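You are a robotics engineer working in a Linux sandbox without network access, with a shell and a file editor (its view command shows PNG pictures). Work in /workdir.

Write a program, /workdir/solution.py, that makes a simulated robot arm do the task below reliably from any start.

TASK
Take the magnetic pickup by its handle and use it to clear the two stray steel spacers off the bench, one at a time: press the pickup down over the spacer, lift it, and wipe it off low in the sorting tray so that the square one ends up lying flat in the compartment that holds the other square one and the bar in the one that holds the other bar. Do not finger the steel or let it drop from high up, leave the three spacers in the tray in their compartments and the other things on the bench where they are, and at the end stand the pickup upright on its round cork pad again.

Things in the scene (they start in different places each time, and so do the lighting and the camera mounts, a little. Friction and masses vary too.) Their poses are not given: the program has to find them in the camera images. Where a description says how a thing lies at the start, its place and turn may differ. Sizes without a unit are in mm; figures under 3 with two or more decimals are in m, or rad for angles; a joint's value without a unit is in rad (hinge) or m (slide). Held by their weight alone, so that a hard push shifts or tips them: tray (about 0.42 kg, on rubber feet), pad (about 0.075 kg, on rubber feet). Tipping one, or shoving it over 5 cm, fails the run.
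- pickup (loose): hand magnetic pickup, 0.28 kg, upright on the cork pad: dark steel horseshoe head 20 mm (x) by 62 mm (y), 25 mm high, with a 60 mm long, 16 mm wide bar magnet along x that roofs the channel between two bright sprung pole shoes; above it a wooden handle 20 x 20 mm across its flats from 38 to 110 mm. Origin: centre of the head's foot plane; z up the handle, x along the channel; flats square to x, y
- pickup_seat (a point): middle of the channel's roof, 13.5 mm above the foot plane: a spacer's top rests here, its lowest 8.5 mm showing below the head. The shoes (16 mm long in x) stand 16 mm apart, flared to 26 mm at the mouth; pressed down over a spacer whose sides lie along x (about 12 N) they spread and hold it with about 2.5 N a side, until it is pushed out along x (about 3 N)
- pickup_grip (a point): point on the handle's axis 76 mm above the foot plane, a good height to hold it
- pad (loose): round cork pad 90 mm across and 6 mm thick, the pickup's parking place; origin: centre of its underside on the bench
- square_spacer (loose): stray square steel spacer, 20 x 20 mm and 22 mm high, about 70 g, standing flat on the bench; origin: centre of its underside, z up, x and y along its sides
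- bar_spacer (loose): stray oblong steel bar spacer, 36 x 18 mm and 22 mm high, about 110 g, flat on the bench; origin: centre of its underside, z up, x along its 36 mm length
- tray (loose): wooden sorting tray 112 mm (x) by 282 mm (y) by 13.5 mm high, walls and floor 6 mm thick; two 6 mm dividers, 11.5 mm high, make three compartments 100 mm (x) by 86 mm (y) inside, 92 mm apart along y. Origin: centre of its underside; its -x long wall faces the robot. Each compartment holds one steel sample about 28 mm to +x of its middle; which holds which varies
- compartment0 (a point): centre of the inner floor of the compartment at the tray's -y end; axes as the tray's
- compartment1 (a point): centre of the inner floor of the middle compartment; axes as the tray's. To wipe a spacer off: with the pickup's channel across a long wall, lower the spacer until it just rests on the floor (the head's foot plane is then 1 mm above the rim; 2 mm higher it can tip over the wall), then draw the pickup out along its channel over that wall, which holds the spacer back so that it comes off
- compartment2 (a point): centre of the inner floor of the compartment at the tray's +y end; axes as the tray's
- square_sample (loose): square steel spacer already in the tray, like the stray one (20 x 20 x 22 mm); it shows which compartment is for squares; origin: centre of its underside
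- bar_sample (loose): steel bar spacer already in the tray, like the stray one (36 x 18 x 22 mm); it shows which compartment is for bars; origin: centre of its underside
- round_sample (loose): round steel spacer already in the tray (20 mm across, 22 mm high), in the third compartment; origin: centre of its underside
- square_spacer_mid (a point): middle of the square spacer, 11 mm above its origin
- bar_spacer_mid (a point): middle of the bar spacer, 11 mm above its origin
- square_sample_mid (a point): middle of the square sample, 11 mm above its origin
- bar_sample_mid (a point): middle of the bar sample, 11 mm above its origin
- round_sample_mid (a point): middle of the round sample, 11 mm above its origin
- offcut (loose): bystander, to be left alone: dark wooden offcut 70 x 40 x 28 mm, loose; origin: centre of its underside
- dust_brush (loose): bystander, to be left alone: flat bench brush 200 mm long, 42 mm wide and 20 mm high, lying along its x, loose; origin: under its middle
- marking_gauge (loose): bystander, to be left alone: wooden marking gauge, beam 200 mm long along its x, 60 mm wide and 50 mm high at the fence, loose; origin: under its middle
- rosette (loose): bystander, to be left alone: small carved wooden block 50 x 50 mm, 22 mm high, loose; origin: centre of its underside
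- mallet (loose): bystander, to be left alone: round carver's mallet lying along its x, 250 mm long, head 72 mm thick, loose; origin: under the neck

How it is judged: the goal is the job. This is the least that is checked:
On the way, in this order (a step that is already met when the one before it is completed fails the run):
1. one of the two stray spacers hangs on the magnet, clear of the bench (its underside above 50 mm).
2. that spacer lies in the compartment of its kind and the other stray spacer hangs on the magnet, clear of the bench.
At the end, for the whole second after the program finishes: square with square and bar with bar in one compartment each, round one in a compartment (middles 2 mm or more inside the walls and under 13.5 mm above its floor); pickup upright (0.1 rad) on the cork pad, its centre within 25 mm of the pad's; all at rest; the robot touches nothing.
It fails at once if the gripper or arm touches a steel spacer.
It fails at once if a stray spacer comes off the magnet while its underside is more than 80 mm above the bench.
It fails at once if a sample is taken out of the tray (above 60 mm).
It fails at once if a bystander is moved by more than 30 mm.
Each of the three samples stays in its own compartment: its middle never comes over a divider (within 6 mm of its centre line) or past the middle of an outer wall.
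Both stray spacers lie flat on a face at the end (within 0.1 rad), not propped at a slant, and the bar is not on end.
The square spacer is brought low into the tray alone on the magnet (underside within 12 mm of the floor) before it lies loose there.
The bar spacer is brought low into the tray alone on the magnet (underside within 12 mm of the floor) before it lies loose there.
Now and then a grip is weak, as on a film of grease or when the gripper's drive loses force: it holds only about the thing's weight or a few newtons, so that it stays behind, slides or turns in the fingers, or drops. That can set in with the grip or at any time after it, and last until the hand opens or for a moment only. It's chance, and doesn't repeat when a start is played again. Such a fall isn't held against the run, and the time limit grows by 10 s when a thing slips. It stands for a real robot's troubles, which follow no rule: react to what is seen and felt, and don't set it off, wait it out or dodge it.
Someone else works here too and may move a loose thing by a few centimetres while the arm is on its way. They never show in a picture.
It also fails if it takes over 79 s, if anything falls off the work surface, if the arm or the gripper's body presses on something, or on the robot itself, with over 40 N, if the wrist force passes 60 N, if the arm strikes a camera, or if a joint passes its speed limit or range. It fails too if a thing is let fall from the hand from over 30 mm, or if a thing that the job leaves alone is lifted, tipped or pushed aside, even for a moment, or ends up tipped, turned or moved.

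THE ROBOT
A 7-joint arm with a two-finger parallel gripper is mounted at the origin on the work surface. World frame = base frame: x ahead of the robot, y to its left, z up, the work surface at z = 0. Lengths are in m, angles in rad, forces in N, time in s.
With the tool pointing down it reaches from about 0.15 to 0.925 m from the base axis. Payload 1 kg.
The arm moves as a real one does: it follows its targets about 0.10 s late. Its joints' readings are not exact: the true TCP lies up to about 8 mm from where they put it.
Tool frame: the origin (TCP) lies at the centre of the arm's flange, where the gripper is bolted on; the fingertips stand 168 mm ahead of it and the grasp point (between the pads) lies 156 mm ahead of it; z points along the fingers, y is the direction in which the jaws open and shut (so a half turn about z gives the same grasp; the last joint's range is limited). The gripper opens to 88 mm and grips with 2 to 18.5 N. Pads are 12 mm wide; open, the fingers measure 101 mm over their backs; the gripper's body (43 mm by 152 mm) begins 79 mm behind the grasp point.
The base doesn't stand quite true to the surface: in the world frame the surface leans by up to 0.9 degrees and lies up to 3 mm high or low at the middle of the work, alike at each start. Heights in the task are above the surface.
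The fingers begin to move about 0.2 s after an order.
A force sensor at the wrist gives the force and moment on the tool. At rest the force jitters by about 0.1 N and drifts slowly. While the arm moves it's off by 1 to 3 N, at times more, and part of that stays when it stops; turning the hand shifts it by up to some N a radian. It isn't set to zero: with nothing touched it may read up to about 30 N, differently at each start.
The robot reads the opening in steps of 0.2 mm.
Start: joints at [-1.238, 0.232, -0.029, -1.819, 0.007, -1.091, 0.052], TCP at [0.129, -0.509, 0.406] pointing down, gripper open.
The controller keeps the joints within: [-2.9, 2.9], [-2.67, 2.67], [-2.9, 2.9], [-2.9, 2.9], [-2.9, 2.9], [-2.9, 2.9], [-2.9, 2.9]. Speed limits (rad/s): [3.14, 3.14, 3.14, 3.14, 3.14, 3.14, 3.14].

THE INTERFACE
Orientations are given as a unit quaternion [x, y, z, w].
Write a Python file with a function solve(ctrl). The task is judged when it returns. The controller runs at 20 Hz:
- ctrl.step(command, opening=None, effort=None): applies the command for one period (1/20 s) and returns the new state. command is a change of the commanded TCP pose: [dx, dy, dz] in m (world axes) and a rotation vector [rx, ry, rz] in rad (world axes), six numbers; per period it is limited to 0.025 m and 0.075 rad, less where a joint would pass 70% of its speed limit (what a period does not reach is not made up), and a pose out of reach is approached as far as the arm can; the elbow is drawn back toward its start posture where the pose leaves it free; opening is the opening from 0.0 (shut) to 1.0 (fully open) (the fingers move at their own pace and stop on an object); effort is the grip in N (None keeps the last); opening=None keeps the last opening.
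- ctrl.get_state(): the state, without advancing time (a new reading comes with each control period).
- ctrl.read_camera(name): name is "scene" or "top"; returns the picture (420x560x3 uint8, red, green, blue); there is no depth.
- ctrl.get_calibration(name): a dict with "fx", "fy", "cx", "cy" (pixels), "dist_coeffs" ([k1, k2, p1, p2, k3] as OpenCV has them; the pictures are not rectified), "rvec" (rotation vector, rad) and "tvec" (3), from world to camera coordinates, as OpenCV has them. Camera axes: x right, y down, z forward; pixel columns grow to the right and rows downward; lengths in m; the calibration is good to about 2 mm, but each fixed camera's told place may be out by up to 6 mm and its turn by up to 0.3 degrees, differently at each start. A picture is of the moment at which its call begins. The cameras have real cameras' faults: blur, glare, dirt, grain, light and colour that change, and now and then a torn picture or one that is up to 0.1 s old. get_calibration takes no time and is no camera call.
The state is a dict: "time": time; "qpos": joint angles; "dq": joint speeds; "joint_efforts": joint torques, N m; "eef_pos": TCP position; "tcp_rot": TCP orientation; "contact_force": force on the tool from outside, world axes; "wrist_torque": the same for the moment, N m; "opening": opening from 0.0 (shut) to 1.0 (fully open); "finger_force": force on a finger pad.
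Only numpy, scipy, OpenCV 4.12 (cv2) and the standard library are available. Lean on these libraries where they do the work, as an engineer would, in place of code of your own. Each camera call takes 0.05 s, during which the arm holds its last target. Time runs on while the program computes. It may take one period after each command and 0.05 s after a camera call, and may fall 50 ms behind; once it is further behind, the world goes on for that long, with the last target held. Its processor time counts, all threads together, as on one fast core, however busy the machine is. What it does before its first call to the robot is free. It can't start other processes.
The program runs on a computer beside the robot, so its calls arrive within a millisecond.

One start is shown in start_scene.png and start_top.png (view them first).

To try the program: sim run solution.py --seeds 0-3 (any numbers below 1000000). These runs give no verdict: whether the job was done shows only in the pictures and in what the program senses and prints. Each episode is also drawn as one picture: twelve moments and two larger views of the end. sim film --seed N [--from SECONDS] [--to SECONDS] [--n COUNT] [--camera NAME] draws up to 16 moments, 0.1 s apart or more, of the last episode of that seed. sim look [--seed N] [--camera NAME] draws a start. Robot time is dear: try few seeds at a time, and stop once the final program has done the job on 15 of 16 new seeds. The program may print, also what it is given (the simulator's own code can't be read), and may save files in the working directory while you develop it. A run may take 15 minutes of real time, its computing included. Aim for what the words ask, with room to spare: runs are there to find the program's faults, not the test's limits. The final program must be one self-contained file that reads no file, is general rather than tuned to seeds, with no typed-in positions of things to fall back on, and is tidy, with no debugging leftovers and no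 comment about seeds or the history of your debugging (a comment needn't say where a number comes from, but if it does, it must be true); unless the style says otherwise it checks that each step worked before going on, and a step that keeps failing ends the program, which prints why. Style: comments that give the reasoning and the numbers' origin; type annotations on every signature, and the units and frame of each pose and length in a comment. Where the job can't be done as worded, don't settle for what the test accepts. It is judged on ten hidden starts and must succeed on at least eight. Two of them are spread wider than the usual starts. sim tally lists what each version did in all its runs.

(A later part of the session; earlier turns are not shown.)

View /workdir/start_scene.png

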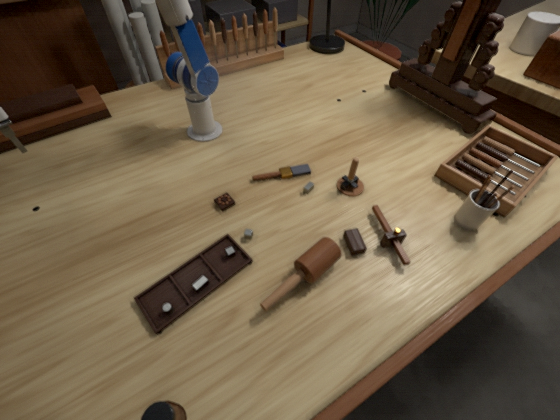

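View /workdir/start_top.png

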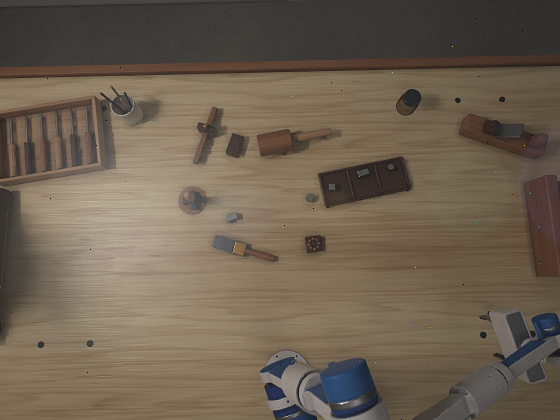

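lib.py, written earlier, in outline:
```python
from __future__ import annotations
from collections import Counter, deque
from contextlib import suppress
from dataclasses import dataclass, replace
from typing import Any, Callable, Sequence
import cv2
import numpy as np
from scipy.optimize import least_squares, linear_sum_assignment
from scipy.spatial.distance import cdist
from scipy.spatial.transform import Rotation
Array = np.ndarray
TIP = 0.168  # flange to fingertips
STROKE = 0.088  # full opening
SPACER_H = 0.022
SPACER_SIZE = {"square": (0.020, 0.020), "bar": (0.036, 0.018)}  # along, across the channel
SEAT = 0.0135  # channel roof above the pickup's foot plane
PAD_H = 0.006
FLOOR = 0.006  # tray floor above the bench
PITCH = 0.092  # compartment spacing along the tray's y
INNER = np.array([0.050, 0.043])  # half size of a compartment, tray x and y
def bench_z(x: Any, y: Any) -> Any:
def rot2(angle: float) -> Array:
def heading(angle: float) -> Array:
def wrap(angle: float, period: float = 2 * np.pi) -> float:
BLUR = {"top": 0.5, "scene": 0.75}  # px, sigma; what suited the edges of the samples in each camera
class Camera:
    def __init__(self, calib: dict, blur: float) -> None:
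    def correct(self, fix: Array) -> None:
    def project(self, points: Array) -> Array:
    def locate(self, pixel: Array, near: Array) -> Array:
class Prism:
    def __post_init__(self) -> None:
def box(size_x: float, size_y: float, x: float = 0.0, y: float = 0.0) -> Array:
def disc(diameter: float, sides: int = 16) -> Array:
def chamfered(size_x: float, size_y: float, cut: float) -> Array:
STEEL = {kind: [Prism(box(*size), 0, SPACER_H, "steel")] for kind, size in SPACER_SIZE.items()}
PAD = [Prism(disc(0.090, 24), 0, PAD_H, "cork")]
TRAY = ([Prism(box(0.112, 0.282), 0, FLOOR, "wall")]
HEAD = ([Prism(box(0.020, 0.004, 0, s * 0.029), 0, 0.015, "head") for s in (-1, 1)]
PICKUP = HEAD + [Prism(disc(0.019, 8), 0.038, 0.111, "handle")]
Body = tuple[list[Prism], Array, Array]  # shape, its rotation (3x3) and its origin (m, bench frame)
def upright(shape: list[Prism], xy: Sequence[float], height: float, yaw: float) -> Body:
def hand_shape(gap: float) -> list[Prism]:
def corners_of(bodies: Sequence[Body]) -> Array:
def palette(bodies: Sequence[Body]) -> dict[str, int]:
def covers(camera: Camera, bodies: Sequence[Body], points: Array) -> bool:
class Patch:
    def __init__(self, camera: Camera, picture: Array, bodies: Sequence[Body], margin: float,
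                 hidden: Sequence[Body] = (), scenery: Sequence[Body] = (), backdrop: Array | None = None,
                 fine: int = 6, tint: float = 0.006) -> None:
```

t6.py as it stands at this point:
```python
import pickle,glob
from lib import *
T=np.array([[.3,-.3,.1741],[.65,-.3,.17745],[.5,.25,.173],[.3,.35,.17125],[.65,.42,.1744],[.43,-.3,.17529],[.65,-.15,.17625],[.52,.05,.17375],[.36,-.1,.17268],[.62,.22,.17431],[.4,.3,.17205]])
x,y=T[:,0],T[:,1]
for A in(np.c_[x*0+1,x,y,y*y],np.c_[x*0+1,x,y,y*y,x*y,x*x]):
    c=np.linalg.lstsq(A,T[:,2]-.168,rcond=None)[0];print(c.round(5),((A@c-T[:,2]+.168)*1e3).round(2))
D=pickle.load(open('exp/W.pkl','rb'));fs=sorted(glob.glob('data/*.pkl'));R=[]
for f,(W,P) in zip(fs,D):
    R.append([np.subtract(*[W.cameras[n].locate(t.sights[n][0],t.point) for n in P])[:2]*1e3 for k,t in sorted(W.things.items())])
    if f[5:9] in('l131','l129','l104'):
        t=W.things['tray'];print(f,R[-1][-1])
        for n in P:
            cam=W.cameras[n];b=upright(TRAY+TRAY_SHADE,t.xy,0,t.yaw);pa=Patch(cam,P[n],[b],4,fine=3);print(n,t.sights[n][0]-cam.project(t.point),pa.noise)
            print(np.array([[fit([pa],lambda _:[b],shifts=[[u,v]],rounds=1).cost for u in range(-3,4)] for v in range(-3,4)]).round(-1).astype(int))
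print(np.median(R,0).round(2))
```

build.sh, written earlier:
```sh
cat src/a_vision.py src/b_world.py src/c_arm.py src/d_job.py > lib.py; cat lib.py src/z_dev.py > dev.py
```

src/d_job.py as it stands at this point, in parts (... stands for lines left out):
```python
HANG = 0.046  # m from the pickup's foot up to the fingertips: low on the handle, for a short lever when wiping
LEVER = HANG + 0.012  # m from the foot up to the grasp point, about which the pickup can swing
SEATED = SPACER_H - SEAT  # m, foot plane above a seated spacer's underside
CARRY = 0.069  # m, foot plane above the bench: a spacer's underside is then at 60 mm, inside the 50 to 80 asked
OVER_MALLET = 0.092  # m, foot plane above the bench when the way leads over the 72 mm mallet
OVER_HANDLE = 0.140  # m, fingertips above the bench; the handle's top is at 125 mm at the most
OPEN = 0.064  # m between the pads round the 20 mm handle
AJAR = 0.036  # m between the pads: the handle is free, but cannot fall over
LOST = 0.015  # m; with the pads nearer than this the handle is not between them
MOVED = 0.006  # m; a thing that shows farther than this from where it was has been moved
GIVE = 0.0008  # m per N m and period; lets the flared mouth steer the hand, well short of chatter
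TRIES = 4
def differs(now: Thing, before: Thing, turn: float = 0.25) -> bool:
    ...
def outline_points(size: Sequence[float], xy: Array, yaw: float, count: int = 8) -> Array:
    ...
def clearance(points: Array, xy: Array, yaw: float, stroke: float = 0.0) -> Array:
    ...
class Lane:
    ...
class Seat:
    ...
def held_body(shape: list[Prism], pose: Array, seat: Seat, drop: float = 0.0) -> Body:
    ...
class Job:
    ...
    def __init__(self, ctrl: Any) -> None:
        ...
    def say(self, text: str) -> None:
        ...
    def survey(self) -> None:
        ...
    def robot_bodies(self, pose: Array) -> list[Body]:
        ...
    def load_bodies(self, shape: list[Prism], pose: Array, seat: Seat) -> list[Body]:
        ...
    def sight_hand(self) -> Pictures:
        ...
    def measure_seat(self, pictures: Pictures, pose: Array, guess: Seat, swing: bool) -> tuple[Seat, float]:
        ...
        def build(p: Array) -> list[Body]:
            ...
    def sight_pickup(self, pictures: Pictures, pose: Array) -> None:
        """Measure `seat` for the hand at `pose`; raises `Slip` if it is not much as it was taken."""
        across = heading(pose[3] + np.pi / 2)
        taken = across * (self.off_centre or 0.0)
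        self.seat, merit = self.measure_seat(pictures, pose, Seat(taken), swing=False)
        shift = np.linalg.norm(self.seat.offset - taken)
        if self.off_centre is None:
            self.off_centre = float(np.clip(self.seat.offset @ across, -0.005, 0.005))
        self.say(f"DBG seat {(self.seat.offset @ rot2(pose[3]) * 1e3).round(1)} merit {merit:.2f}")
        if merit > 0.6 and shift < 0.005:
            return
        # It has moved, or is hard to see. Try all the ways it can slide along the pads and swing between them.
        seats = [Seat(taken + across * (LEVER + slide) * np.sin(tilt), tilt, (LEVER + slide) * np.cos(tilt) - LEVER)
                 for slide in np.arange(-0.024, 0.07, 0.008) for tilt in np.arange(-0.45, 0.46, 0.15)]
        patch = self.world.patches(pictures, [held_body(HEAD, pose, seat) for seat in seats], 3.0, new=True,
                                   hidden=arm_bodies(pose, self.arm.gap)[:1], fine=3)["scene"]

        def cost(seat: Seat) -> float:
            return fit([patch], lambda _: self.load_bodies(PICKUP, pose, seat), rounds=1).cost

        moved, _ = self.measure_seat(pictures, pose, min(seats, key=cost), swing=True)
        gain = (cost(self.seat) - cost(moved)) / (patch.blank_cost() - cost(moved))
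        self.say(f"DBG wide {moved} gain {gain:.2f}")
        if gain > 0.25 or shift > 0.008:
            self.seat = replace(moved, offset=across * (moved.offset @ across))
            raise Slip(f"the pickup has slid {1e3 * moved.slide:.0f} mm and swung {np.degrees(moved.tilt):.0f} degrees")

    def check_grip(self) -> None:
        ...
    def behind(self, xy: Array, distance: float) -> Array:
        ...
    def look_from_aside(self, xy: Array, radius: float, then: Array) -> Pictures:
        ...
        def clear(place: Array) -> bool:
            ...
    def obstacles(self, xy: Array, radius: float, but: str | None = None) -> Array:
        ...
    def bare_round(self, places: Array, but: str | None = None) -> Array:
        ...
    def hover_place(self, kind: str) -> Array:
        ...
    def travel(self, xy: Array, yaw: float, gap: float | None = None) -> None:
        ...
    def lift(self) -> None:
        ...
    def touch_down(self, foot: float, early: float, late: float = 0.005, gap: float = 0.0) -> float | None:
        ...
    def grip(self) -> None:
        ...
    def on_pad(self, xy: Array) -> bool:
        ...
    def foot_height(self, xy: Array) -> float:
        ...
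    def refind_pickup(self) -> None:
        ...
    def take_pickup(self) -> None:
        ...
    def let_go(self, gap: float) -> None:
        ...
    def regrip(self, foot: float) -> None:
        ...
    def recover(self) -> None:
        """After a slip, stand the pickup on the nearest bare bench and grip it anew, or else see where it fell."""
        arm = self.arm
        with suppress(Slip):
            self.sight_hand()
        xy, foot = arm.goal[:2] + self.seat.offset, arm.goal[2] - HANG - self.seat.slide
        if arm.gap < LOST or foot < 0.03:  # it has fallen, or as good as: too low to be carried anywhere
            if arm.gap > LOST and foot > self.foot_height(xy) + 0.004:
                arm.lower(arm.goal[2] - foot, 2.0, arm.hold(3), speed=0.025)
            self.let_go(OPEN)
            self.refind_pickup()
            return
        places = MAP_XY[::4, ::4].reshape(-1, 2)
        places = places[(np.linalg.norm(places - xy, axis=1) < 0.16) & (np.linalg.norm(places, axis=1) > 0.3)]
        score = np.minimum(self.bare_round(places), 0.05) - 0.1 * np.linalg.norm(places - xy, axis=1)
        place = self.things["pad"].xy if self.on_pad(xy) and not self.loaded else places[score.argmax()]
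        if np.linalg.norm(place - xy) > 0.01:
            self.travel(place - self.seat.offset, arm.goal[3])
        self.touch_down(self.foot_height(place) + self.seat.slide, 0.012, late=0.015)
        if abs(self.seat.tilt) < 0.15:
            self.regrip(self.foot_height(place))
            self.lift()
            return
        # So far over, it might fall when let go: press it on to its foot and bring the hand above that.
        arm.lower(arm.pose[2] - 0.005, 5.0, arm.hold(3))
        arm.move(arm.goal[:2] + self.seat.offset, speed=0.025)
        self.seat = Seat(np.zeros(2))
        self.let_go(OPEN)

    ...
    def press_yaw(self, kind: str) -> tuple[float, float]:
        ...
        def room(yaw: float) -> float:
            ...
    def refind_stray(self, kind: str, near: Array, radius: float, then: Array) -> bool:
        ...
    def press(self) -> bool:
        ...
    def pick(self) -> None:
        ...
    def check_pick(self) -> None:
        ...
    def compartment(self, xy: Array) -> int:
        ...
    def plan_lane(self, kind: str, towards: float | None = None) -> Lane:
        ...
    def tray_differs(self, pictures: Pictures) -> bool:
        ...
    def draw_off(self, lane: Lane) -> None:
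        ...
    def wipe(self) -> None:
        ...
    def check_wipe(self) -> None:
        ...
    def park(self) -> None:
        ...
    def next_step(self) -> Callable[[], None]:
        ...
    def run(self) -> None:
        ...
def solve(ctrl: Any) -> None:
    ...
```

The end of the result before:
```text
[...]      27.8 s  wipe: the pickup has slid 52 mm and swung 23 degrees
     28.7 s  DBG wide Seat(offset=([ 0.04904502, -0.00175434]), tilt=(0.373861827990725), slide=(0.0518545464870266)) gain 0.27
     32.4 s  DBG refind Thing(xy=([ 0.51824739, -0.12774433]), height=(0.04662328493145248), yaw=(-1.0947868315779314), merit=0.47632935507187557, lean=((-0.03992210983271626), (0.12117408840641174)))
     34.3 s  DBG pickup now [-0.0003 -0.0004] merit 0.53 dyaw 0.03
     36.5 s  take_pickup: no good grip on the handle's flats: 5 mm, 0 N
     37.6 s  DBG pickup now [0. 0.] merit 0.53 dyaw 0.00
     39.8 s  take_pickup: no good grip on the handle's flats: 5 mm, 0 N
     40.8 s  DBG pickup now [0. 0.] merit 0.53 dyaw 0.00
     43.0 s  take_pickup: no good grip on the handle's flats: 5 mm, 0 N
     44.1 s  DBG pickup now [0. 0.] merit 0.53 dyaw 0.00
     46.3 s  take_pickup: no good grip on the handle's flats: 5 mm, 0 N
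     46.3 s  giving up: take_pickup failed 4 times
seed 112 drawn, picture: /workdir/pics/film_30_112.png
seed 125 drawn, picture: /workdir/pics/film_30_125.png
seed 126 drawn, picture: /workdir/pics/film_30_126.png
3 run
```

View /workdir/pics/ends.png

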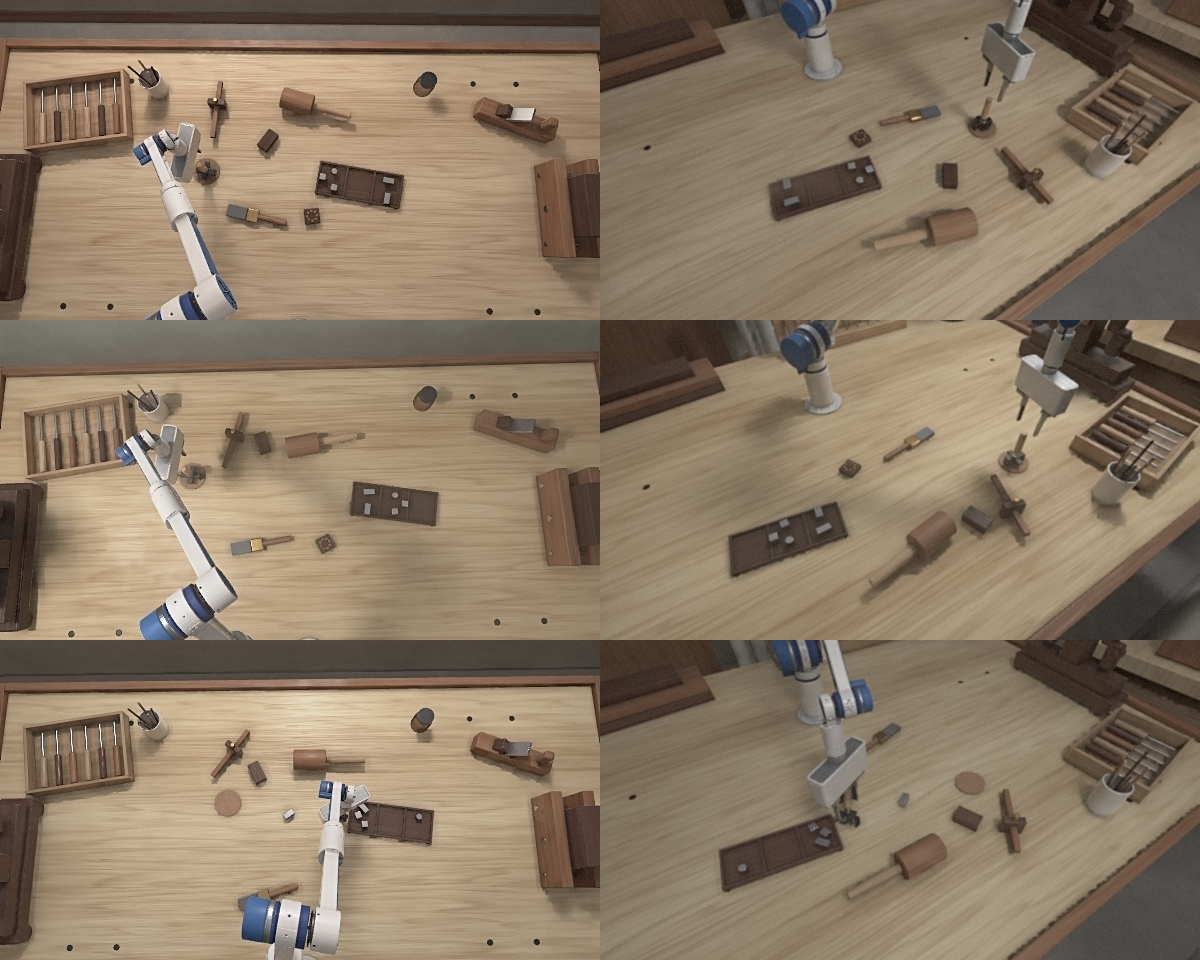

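```bash
cd /workdir; python3 pl.py 32489 20 33; cat t2.py; sim tally | tail -3
```

View /workdir/pics/cr.png

```text
import sys,pickle,glob,time,os
os.environ['OPENBLAS_NUM_THREADS']='1'
from lib import *
from multiprocessing import Pool
def overlay(cam,im,bodies,th,n,r=16,z=5):
    uv=th.sights[n][0];sh=uv-cam.project(th.point);x,y=np.round(uv).astype(int)-r
    c=im[y:y+2*r,x:x+2*r];c=(c-c.min())/(c.max()-c.min())*255
    I=cv2.resize(c.astype(np.uint8),(150,150),interpolation=cv2.INTER_CUBIC);z=150/2/r
    for shape,R,o in bodies:
        for p in shape:
            if p.paint in('ferrule',):continue
            q=(cam.project(p.corners@R.T+o)+sh-[x,y]+.5)*z-.5
            cv2.polylines(I,[np.round(q[len(q)//2:]*16).astype(np.int32)],True,(0,255,0),1,cv2.LINE_AA,4)
    return I
def run(f):
    d=pickle.load(open(f,'rb'));T=[time.process_time()]
    W=World({n:Camera(d['cal'][n],BLUR[n]) for n in('top','scene')});P={n:np.mean(d['img'][n],0).astype(np.float32) for n in W.cameras}
    for fn in(W.find_tray,W.find_pickup_on_pad,lambda P:(W.things.update(W.find_strays(P,['square','bar'],True)),W.adjust()),W.map_clutter):
        fn(P);T.append(time.process_time())
    res={k:np.linalg.norm(np.subtract(*[W.cameras[n].locate(t.sights[n][0],t.point) for n in P]))*1e3 for k,t in W.things.items()}
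    m=W.dbg_samples;from itertools import permutations
    sc=sorted(sum(m[i,p[i]] for i in range(3)) for p in permutations(range(3)))
    txt=f"{f[5:9]} smp{sc[-1]-sc[-2]:.2f} t{T[-1]-T[0]:.1f} pair{W.dbg_pair:.3f} yaw{np.degrees(wrap(W.things['pickup'].yaw,np.pi)):.0f} off{((W.things['pad'].xy-W.things['pickup'].xy)*1e3).round()} m "+' '.join(f'{W.things[k].merit:.2f}' for k in sorted(res))+" res "+' '.join(f'{res[k]:.1f}' for k in sorted(res))
    ims=[]
    for k in('pickup','square','bar'):
        t=W.things[k]
        for n in P:
            b=[upright(PAD,W.things['pad'].xy,0,0),upright(PICKUP,t.xy,PAD_H,t.yaw)] if k=='pickup' else [upright(STEEL[k],t.xy,0,t.yaw)]
            ims.append(overlay(W.cameras[n],P[n],b,t,n,20 if k=='pickup' else 10))
    I=np.hstack(ims);cv2.putText(I,f[5:9],(3,14),0,.5,(255,255,255))
    return txt,I,(W,P),np.diff(T)
if __name__=='__main__':
    R=Pool(4).map(run,sorted(glob.glob('data/*.pkl')))
    print(sorted(R[0][2][0].things))
    for r in R:print(r[0])
    print(np.mean([r[3] for r in R],0))
    o=[r[1] for r in R]
    for k in(0,1):cv2.imwrite(f'pics/all{k}.png',np.vstack([np.hstack(o[i:i+2]) for i in range(22*k,22*k+22,2)])[...,::-1])
    pickle.dump([r[2] for r in R],open('exp/W.pkl','wb'))
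version 10, dev.py: 2 runs, on seeds 7-8; peak wrist force 11 N, highest fall 23 mm, largest shift of a thing to be left alone 0 mm
version 11, dev.py: 6 runs, on seeds 2,7,9,112,125-126; peak wrist force 24 N, highest fall 30 mm, largest shift of a thing to be left alone 0 mm
The program as it stands hasn't run.
```

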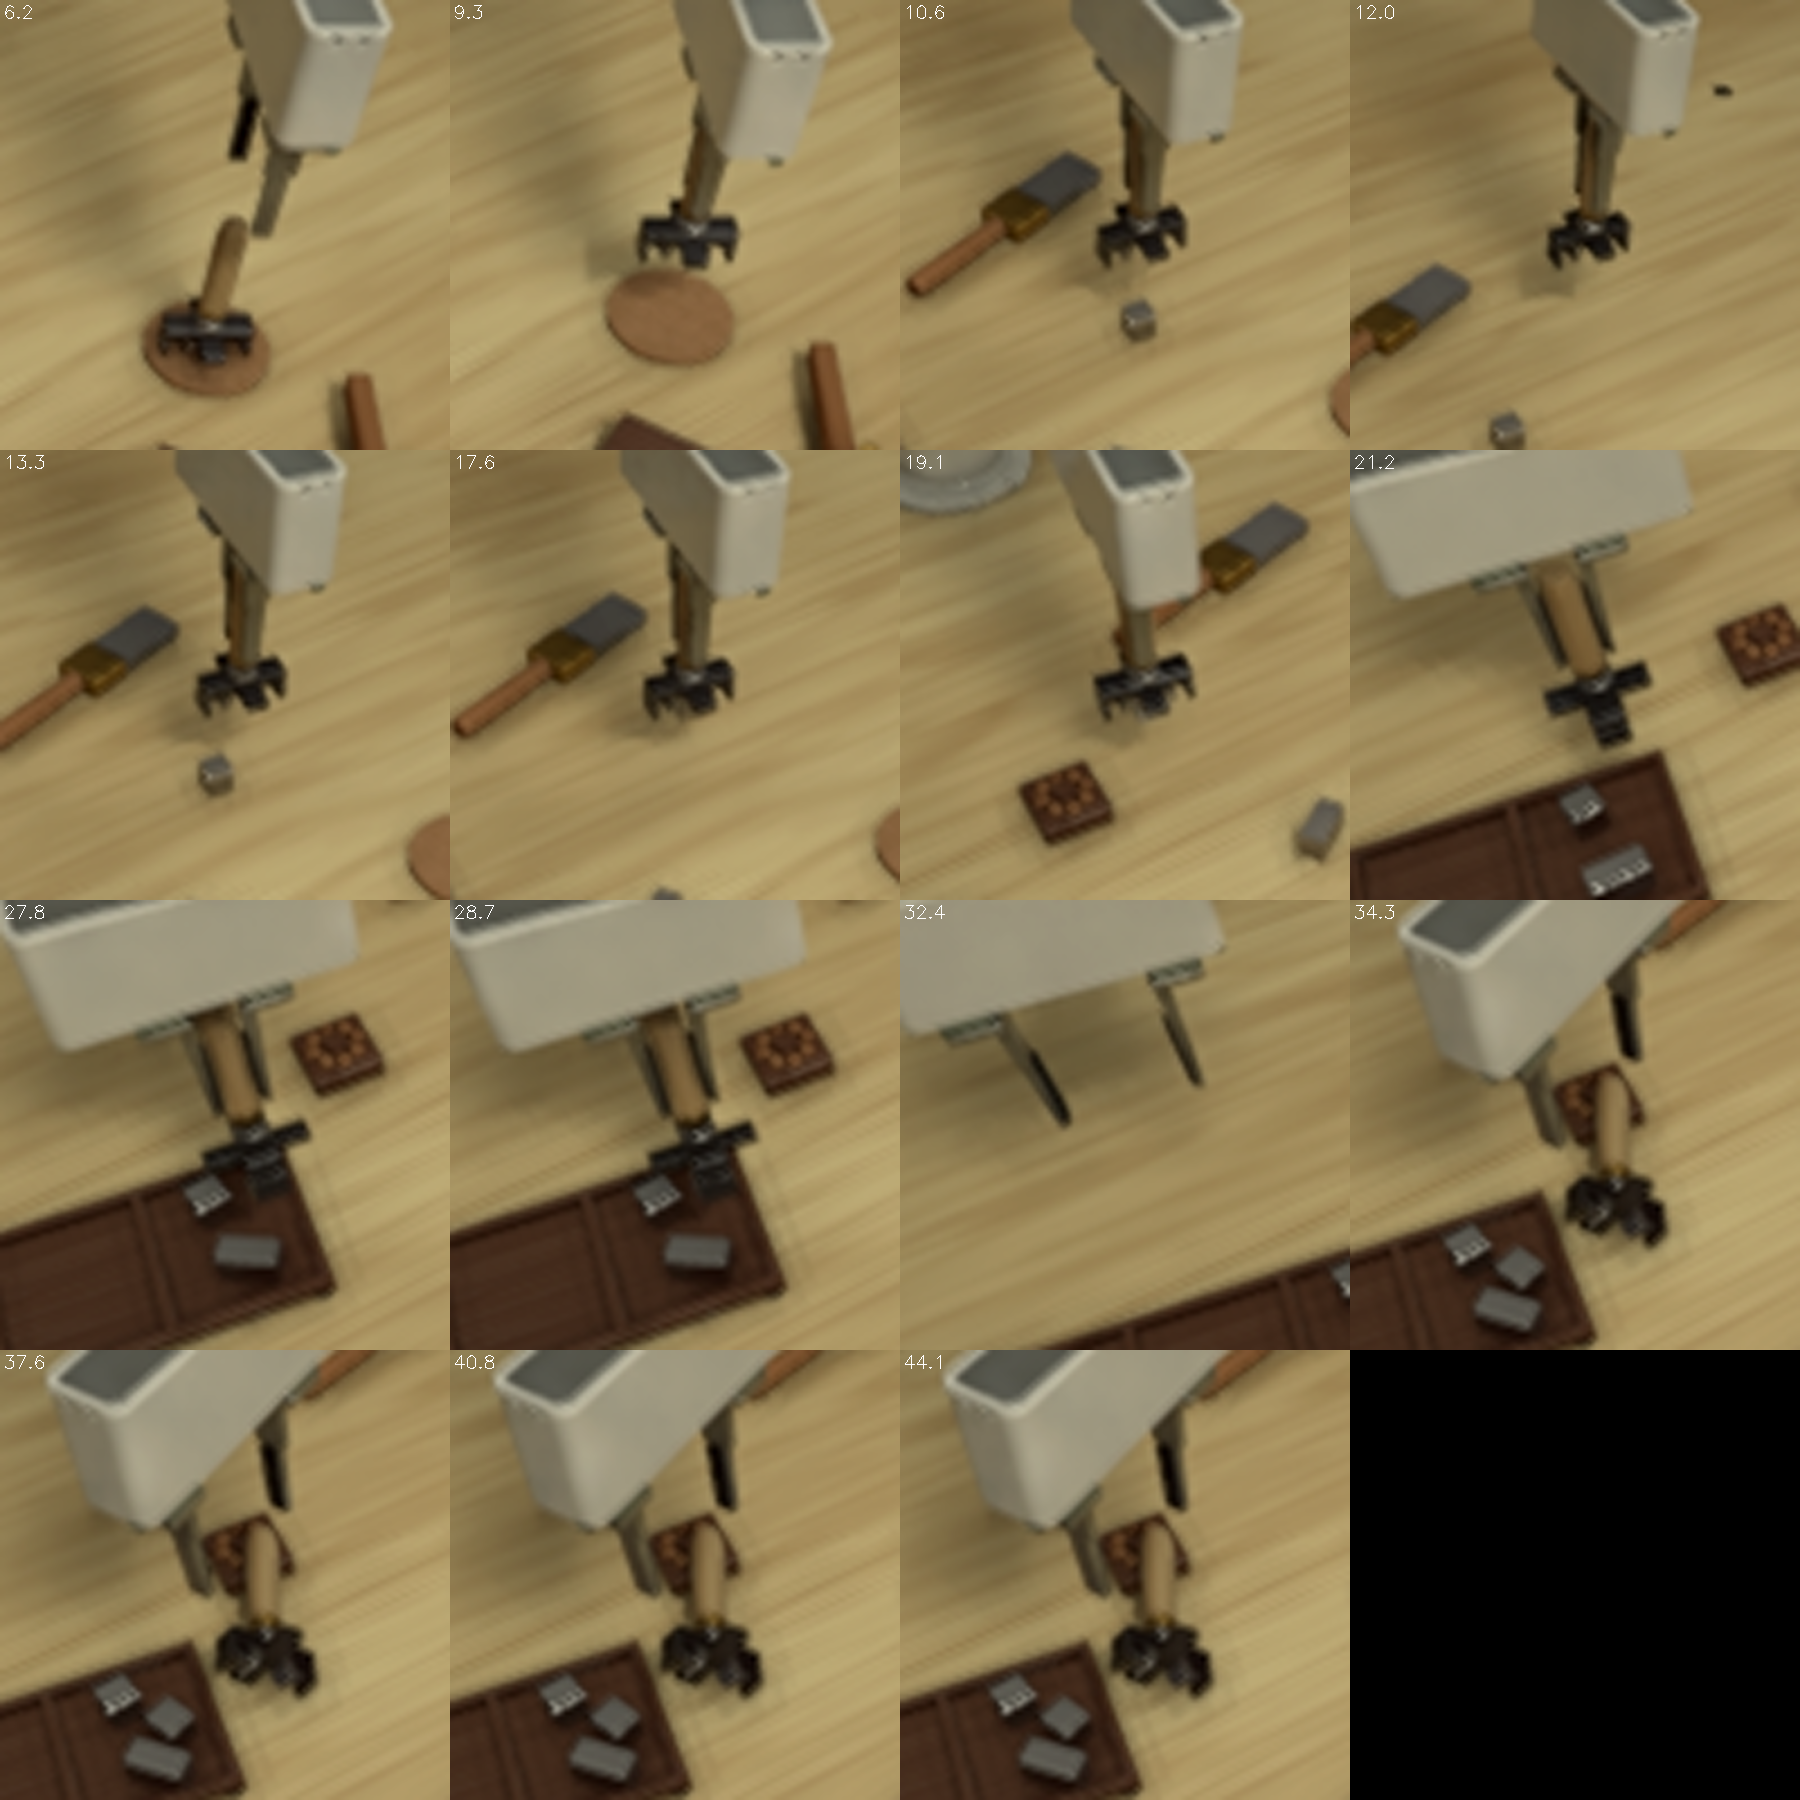

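```bash
cd /workdir; python3 - <<'E'
def rep(a,b):
    global s
    assert s.count(a)==1,a
    s=s.replace(a,b)
p='/workdir/src/d_job.py';s=open(p).read()
rep('''        moved, _ = self.measure_seat(pictures, pose, min(seats, key=cost), swing=True)
        gain = (cost(self.seat) - cost(moved)) / (patch.blank_cost() - cost(moved))
''','''        # Far down, the drawing can fit things on the bench as well, so there it has to fit clearly better.
        blank = patch.blank_cost()
        likeliest = max(seats, key=lambda seat: (blank - cost(seat)) * (1.0 if seat.slide < 0.025 else 0.65))
        moved, _ = self.measure_seat(pictures, pose, likeliest, swing=True)
        gain = (cost(self.seat) - cost(moved)) / (blank - cost(moved))
''')
rep('''            if arm.gap > LOST and foot > self.foot_height(xy) + 0.004:
                arm.lower(arm.goal[2] - foot, 2.0, arm.hold(3), speed=0.025)
''','''            if arm.gap > LOST:  # never let go before it is felt to rest, or must do so
                arm.lower(HANG + self.foot_height(xy), 2.0, arm.hold(3), speed=0.04)
''')
open(p,'w').write(s)
E
sh build.sh; python3 t2.py | cut -c1-130 | tail -47; cat > t6.py <<'E'
from lib import *
import pickle,glob
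Ws=pickle.load(open('exp/W.pkl','rb'))
for f,(W,P) in zip(sorted(glob.glob('data/*.pkl')),Ws):
    J=Job.__new__(Job);J.world=W;J.things=W.things;t=W.things['tray'];o=f[5:9]
    for k in('square','bar','round'):
        xy=W.things[k+' sample'].xy;c=J.compartment(xy);o+=f' {k[0]}{c:2d} {(((xy-t.xy)@rot2(t.yaw)-[0,c*PITCH])*1e3).round().astype(int)}'.ljust(15)
    for k in('square','bar'):
        L=J.plan_lane(k);o+=f' | q{round((L.yaw-t.yaw)/np.pi*2)} room {L.room*1e3:.1f} press {J.press_yaw(k)[1]*1e3:.0f}'
    print(o)
E
python3 t6.py
```

```text
['bar', 'bar sample', 'pad', 'pickup', 'round sample', 'square', 'square sample', 'tray']
c0_8 smp0.22 t3.3 pair0.028 yaw2 off[-3.  3.] m 0.74 0.88 0.82 0.82 0.76 0.75 0.81 0.83 res 0.7 0.1 0.2 0.2 0.2 0.3 1.0 0.9
c1_8 smp0.33 t2.9 pair0.043 yaw3 off[0. 5.] m 0.76 0.92 0.81 0.81 0.84 0.79 0.90 0.85 res 1.7 0.2 0.5 0.5 0.4 0.8 0.7 0.5
c2_8 smp0.25 t3.3 pair0.040 yaw-27 off[ 2. -2.] m 0.66 0.90 0.78 0.78 0.76 0.71 0.79 0.86 res 1.3 0.3 0.6 0.5 0.6 0.8 0.4 0.9
c3_8 smp0.26 t2.9 pair0.056 yaw-39 off[-1. -7.] m 0.85 0.89 0.78 0.78 0.77 0.76 0.84 0.83 res 0.7 1.3 0.1 0.0 0.4 0.4 0.6 0.3
l100 smp0.13 t3.0 pair0.055 yaw-15 off[-2.  3.] m 0.72 0.73 0.66 0.66 0.56 0.79 0.62 0.68 res 0.5 1.3 0.7 0.5 0.7 0.8 1.1 0.2
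l101 smp0.25 t2.9 pair0.058 yaw16 off[-4.  3.] m 0.71 0.90 0.80 0.80 0.81 0.76 0.80 0.89 res 0.9 0.1 0.2 0.1 0.6 1.6 0.8 0.7
l102 smp0.25 t3.2 pair0.049 yaw-12 off[-4.  2.] m 0.84 0.82 0.83 0.83 0.78 0.76 0.87 0.88 res 1.4 2.0 0.7 0.5 1.2 1.5 0.1 1.9
l103 smp0.28 t3.1 pair0.026 yaw22 off[1. 0.] m 0.77 0.83 0.73 0.73 0.83 0.57 0.80 0.81 res 1.4 1.2 1.3 1.3 1.4 4.1 0.5 1.8
l104 smp0.31 t3.5 pair0.038 yaw4 off[-1. -3.] m 0.76 0.90 0.77 0.77 0.79 0.69 0.86 0.82 res 0.6 1.1 0.8 0.4 0.4 3.2 1.7 0.9
l105 smp0.18 t3.3 pair0.039 yaw19 off[-1.  1.] m 0.77 0.88 0.81 0.81 0.72 0.77 0.78 0.77 res 1.1 0.6 0.4 0.4 0.8 0.7 0.6 0.8
l106 smp0.26 t3.1 pair0.033 yaw-35 off[2. 5.] m 0.72 0.91 0.80 0.80 0.80 0.78 0.84 0.86 res 0.3 0.5 0.4 0.5 0.4 1.4 0.5 0.1
l107 smp0.26 t2.9 pair0.037 yaw-22 off[ 6. -4.] m 0.77 0.85 0.79 0.79 0.85 0.79 0.81 0.80 res 1.2 0.4 0.6 0.4 0.6 0.6 1.1 1.5
l108 smp0.27 t2.9 pair0.042 yaw56 off[-4. -1.] m 0.84 0.90 0.75 0.75 0.84 0.76 0.85 0.90 res 0.6 0.5 0.1 0.1 0.5 0.5 0.2 1.1
l109 smp0.25 t3.2 pair0.048 yaw3 off[-1. -7.] m 0.74 0.90 0.81 0.81 0.80 0.74 0.86 0.78 res 1.4 0.4 0.6 0.6 0.4 1.5 0.1 1.1
l110 smp0.30 t3.0 pair0.045 yaw-17 off[5. 1.] m 0.69 0.91 0.84 0.84 0.81 0.75 0.84 0.82 res 2.6 1.0 0.1 0.1 0.9 2.1 0.1 0.9
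l111 smp0.31 t3.0 pair0.038 yaw18 off[2. 4.] m 0.67 0.89 0.79 0.79 0.79 0.72 0.83 0.81 res 1.5 0.7 0.3 0.3 0.3 0.8 0.3 0.8
l112 smp0.19 t3.0 pair0.028 yaw-66 off[-0. -3.] m 0.77 0.87 0.77 0.77 0.73 0.65 0.74 0.82 res 1.5 0.5 0.6 0.6 0.4 1.9 1.0 0.6
l113 smp0.26 t2.8 pair0.043 yaw10 off[ 7. -4.] m 0.84 0.90 0.82 0.82 0.77 0.72 0.84 0.74 res 0.9 1.0 0.3 0.2 0.2 0.4 0.9 2.3
l114 smp0.28 t3.3 pair0.041 yaw1 off[-5.  0.] m 0.82 0.89 0.74 0.74 0.81 0.74 0.82 0.83 res 0.3 0.8 0.5 0.3 0.4 1.0 0.4 0.6
l115 smp0.22 t3.0 pair0.026 yaw-25 off[ 4. -0.] m 0.74 0.85 0.73 0.73 0.72 0.70 0.80 0.75 res 0.6 0.8 0.1 0.1 0.8 0.4 1.0 1.3
l116 smp0.23 t2.9 pair0.051 yaw-24 off[ 3. -0.] m 0.76 0.89 0.75 0.75 0.80 0.78 0.84 0.86 res 0.6 1.4 0.3 0.2 0.6 0.3 0.5 0.3
l117 smp0.08 t4.7 pair0.017 yaw18 off[5. 3.] m 0.55 0.54 0.42 0.42 0.54 0.44 0.45 0.52 res 12.9 5.5 0.9 0.8 6.3 4.5 3.0 4.8
l118 smp0.29 t2.9 pair0.037 yaw25 off[ 1. -3.] m 0.67 0.90 0.81 0.81 0.80 0.66 0.86 0.88 res 1.0 0.3 0.1 0.2 0.9 0.8 0.3 0.4
l119 smp0.26 t4.0 pair0.050 yaw32 off[ 2. -5.] m 0.75 0.88 0.68 0.68 0.83 0.82 0.84 0.82 res 0.5 0.7 0.3 0.2 0.4 0.4 0.5 0.2
l120 smp0.16 t3.1 pair0.056 yaw-1 off[-4. -0.] m 0.58 0.84 0.62 0.62 0.67 0.69 0.78 0.70 res 3.3 1.5 0.8 0.6 0.9 0.9 0.2 0.8
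l121 smp0.22 t2.6 pair0.039 yaw15 off[4. 4.] m 0.75 0.84 0.79 0.79 0.68 0.67 0.80 0.80 res 0.9 0.8 0.4 0.4 0.5 0.6 0.9 0.7
l122 smp0.27 t3.1 pair0.057 yaw11 off[-4. -7.] m 0.82 0.89 0.73 0.73 0.78 0.79 0.87 0.82 res 0.6 0.1 0.1 0.2 0.2 1.1 0.3 0.3
l123 smp0.15 t3.1 pair0.087 yaw89 off[0. 3.] m 0.79 0.84 0.70 0.70 0.71 0.74 0.71 0.75 res 1.0 0.5 0.3 0.3 0.9 1.7 1.1 0.6
l124 smp0.23 t2.9 pair0.056 yaw-27 off[-0.  1.] m 0.66 0.92 0.82 0.82 0.82 0.72 0.86 0.81 res 1.6 0.9 0.3 0.3 0.7 0.8 0.7 0.9
l125 smp0.22 t2.9 pair0.047 yaw20 off[3. 5.] m 0.80 0.92 0.78 0.78 0.83 0.82 0.84 0.88 res 1.0 0.4 0.2 0.3 0.3 0.8 1.0 0.2
l126 smp0.30 t3.1 pair0.048 yaw-31 off[-1.  4.] m 0.76 0.80 0.81 0.81 0.79 0.74 0.74 0.88 res 1.1 1.0 0.3 0.3 0.5 2.0 0.3 1.3
l127 smp0.28 t3.0 pair0.056 yaw-24 off[2. 5.] m 0.80 0.89 0.77 0.77 0.82 0.79 0.88 0.87 res 0.3 0.3 0.2 0.1 0.8 0.4 0.5 0.8
l128 smp0.15 t3.2 pair0.035 yaw-13 off[-1.  1.] m 0.62 0.74 0.74 0.74 0.58 0.60 0.62 0.74 res 1.7 0.7 0.7 0.6 0.5 2.3 0.9 0.6
l129 smp0.21 t2.4 pair0.038 yaw37 off[-4.  1.] m 0.78 0.85 0.80 0.80 0.72 0.73 0.78 0.82 res 2.0 1.4 0.7 0.6 0.4 0.6 1.1 1.0
l130 smp0.24 t2.6 pair0.054 yaw21 off[-4.  6.] m 0.73 0.88 0.77 0.77 0.79 0.76 0.86 0.84 res 0.2 0.4 0.1 0.2 0.5 0.8 0.6 0.2
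l131 smp0.27 t3.4 pair0.041 yaw16 off[ 0. -6.] m 0.70 0.92 0.80 0.80 0.80 0.78 0.82 0.68 res 0.9 1.0 0.4 0.2 0.3 1.1 1.3 2.7
l132 smp0.26 t2.7 pair0.042 yaw38 off[-6.  3.] m 0.78 0.90 0.75 0.75 0.84 0.76 0.85 0.87 res 1.0 0.6 0.3 0.3 0.2 1.0 0.6 0.4
l133 smp0.27 t2.9 pair0.042 yaw-85 off[3. 0.] m 0.82 0.86 0.76 0.76 0.77 0.71 0.84 0.81 res 0.8 1.2 0.7 0.6 0.3 1.2 1.1 0.5
l134 smp0.15 t4.6 pair0.045 yaw-7 off[2. 3.] m 0.55 0.73 0.53 0.53 0.58 0.54 0.61 0.65 res 1.6 1.9 0.4 0.3 1.5 1.1 0.2 1.3
l135 smp0.29 t2.8 pair0.068 yaw-26 off[-4. -2.] m 0.84 0.90 0.76 0.76 0.80 0.77 0.83 0.78 res 0.8 0.8 0.3 0.3 0.2 0.6 0.7 0.8
l136 smp0.31 t2.8 pair0.051 yaw-27 off[ 4. -4.] m 0.76 0.87 0.81 0.81 0.81 0.77 0.90 0.82 res 0.5 0.9 0.8 0.6 0.1 0.9 1.4 0.1
l137 smp0.28 t3.3 pair0.032 yaw25 off[ 6. -2.] m 0.78 0.72 0.83 0.83 0.79 0.78 0.87 0.84 res 0.5 0.5 0.5 0.4 0.8 1.0 0.4 0.1
l138 smp0.21 t3.0 pair0.026 yaw-18 off[ 4. -2.] m 0.77 0.85 0.73 0.73 0.70 0.67 0.78 0.75 res 0.8 0.6 0.1 0.1 1.3 0.9 0.2 0.9
l139 smp0.18 t2.9 pair0.039 yaw-30 off[-5. -4.] m 0.70 0.78 0.75 0.75 0.66 0.68 0.71 0.76 res 2.8 0.8 1.2 1.1 1.7 1.7 0.9 1.1
[1.10072798 1.24177607 0.63860022 0.12458875]
c0_8 s 0 [17 -6]    b-1 [30  1]    r 1 [31  0]    | q2 room 9.9 press 12 | q2 room 13.2 press 12
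c1_8 s-1 [ 9 -8]    b 1 [25  0]    r 0 [27  2]    | q2 room 11.0 press 12 | q2 room 10.0 press 12
c2_8 s 0 [  2 -17]  b-1 [26  0]    r 1 [27  4]    | q2 room 10.3 press 12 | q2 room 10.2 press 12
c3_8 s-1 [17 -9]    b 1 [26  2]    r 0 [27  6]    | q2 room 10.0 press 12 | q2 room 11.0 press 12
l100 s 0 [-11 -16]  b-1 [25  3]    r 1 [29  0]    | q0 room 16.8 press 12 | q2 room 10.7 press 12
l101 s 1 [17 -7]    b-1 [28 -3]    r 0 [28 -1]    | q2 room 11.8 press 12 | q2 room 11.4 press 12
l102 s 0 [25 -6]    b-1 [29  0]    r 1 [26 -3]    | q2 room 13.7 press 12 | q2 room 14.9 press 12
l103 s 0 [-28  -7]  b-1 [24  3]    r 1 [24  3]    | q0 room 20.6 press -1 | q2 room 9.9 press 12
l104 s 1 [18 -6]    b-1 [28  3]    r 0 [27 -2]    | q2 room 10.4 press 12 | q2 room 13.6 press 12
l105 s-1 [-25 -19]  b 1 [29  3]    r 0 [27  3]    | q0 room 17.9 press 12 | q2 room 14.8 press 12
l106 s 0 [-12 -15]  b-1 [26  1]    r 1 [27  0]    | q0 room 12.5 press 12 | q2 room 10.1 press 12
l107 s-1 [-8 -8]    b 1 [27  0]    r 0 [27  3]    | q0 room 12.2 press 12 | q2 room 11.8 press 12
l108 s 0 [12  3]    b 1 [29 -2]    r-1 [27  3]    | q2 room 11.0 press 12 | q2 room 15.1 press 12
l109 s 0 [  6 -16]  b 1 [26  0]    r-1 [27 -1]    | q2 room 11.8 press 12 | q2 room 11.0 press 12
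l110 s 0 [18  8]    b-1 [30 -2]    r 1 [28 -4]    | q2 room 11.9 press 12 | q2 room 15.0 press 12
l111 s 0 [ 19 -17]  b 1 [27  2]    r-1 [26  2]    | q2 room 10.0 press 12 | q2 room 11.9 press 12
l112 s 1 [-25  -8]  b-1 [28  3]    r 1 [27 -2]    | q1 room 6.2 press 12 | q2 room 14.3 press -8
l113 s 0 [-13  -5]  b-1 [28  2]    r 1 [23  4]    | q0 room 7.4 press 12 | q2 room 14.0 press 12
l114 s-1 [ 5 -2]    b 1 [30  1]    r 0 [27  1]    | q2 room 8.7 press 12 | q2 room 14.1 press 12
l115 s 1 [-14  -3]  b-1 [30 -1]    r 0 [25 -4]    | q0 room 11.1 press 12 | q2 room 13.4 press 12
l116 s 1 [-5 13]    b-1 [26  7]    r 0 [25  0]    | q2 room 10.1 press 12 | q2 room 12.4 press 12
l117 s-1 [21 -4]    b-1 [-26  -1]  r 1 [ 22 -20]  | q3 room -4.6 press 12 | q3 room -6.9 press 12
l118 s-1 [-16   0]  b 0 [26  1]    r 1 [30  1]    | q0 room 10.9 press 12 | q2 room 10.8 press -7
l119 s 0 [ 9 -8]    b 1 [24  0]    r-1 [27 -2]    | q2 room 11.0 press 12 | q2 room 10.3 press 12
l120 s 0 [ 2 -7]    b 1 [25 -1]    r-1 [25 -3]    | q2 room 11.0 press 12 | q2 room 10.2 press 12
l121 s 0 [-5  8]    b-1 [26  2]    r 1 [28  2]    | q0 room 10.0 press 12 | q2 room 10.1 press 12
l122 s 1 [-11 -16]  b-1 [29  5]    r 0 [30 -1]    | q0 room 10.5 press 12 | q2 room 11.9 press 12
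l123 s 0 [  8 -11]  b-1 [28  5]    r 1 [26  0]    | q2 room 12.4 press 12 | q2 room 13.1 press 12
l124 s-1 [10  4]    b 1 [27  0]    r 0 [28 -3]    | q2 room 9.9 press 12 | q2 room 12.4 press 6
l125 s 0 [-28   0]  b 1 [25 -2]    r 0 [25  4]    | q3 room 5.7 press 12 | q2 room 10.1 press 12
l126 s 1 [-22  -6]  b 1 [32  1]    r-1 [27  3]    | q1 room -2.5 press 12 | q2 room -6.6 press 12
l127 s 0 [24 14]    b-1 [28 -1]    r 1 [29  2]    | q2 room 16.0 press 12 | q2 room 14.0 press 12
l128 s 1 [17 13]    b-1 [26  4]    r 0 [24  1]    | q2 room 9.1 press 12 | q2 room 11.1 press 12
l129 s-1 [13 -2]    b 1 [27  5]    r 0 [28 -3]    | q2 room 11.0 press 12 | q2 room 13.1 press 12
l130 s 1 [12  0]    b 0 [26 -1]    r-1 [27  0]    | q2 room 10.3 press 12 | q2 room 11.6 press 12
l131 s-1 [  6 -16]  b 1 [24  3]    r 0 [25  3]    | q2 room 11.1 press 12 | q2 room 10.2 press 12
l132 s 1 [ -5 -10]  b 0 [28  1]    r-1 [26  5]    | q0 room 10.6 press 12 | q2 room 12.1 press 12
l133 s 1 [ 4 -4]    b-1 [25  4]    r 0 [29 -1]    | q2 room 10.2 press 12 | q2 room 10.0 press 12
l134 s 0 [-12   5]  b 1 [25 -1]    r-1 [27  1]    | q0 room 10.1 press 12 | q2 room 10.5 press 12
l135 s-1 [  6 -12]  b 0 [27  6]    r 1 [25 -1]    | q2 room 11.2 press 12 | q2 room 12.0 press 12
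l136 s 1 [ 15 -16]  b-1 [28  2]    r 0 [25  2]    | q2 room 11.7 press 12 | q2 room 14.0 press -6
l137 s 0 [ 8 -9]    b 1 [31 -1]    r-1 [26 -3]    | q2 room 10.4 press 12 | q2 room 14.5 press 12
l138 s-1 [-24  15]  b 0 [30  4]    r 1 [31 -3]    | q0 room 17.1 press 12 | q2 room 15.0 press 12
l139 s 0 [-23  -2]  b-1 [26  2]    r 1 [30 -2]    | q0 room 14.6 press 12 | q2 room 10.5 press 12
```

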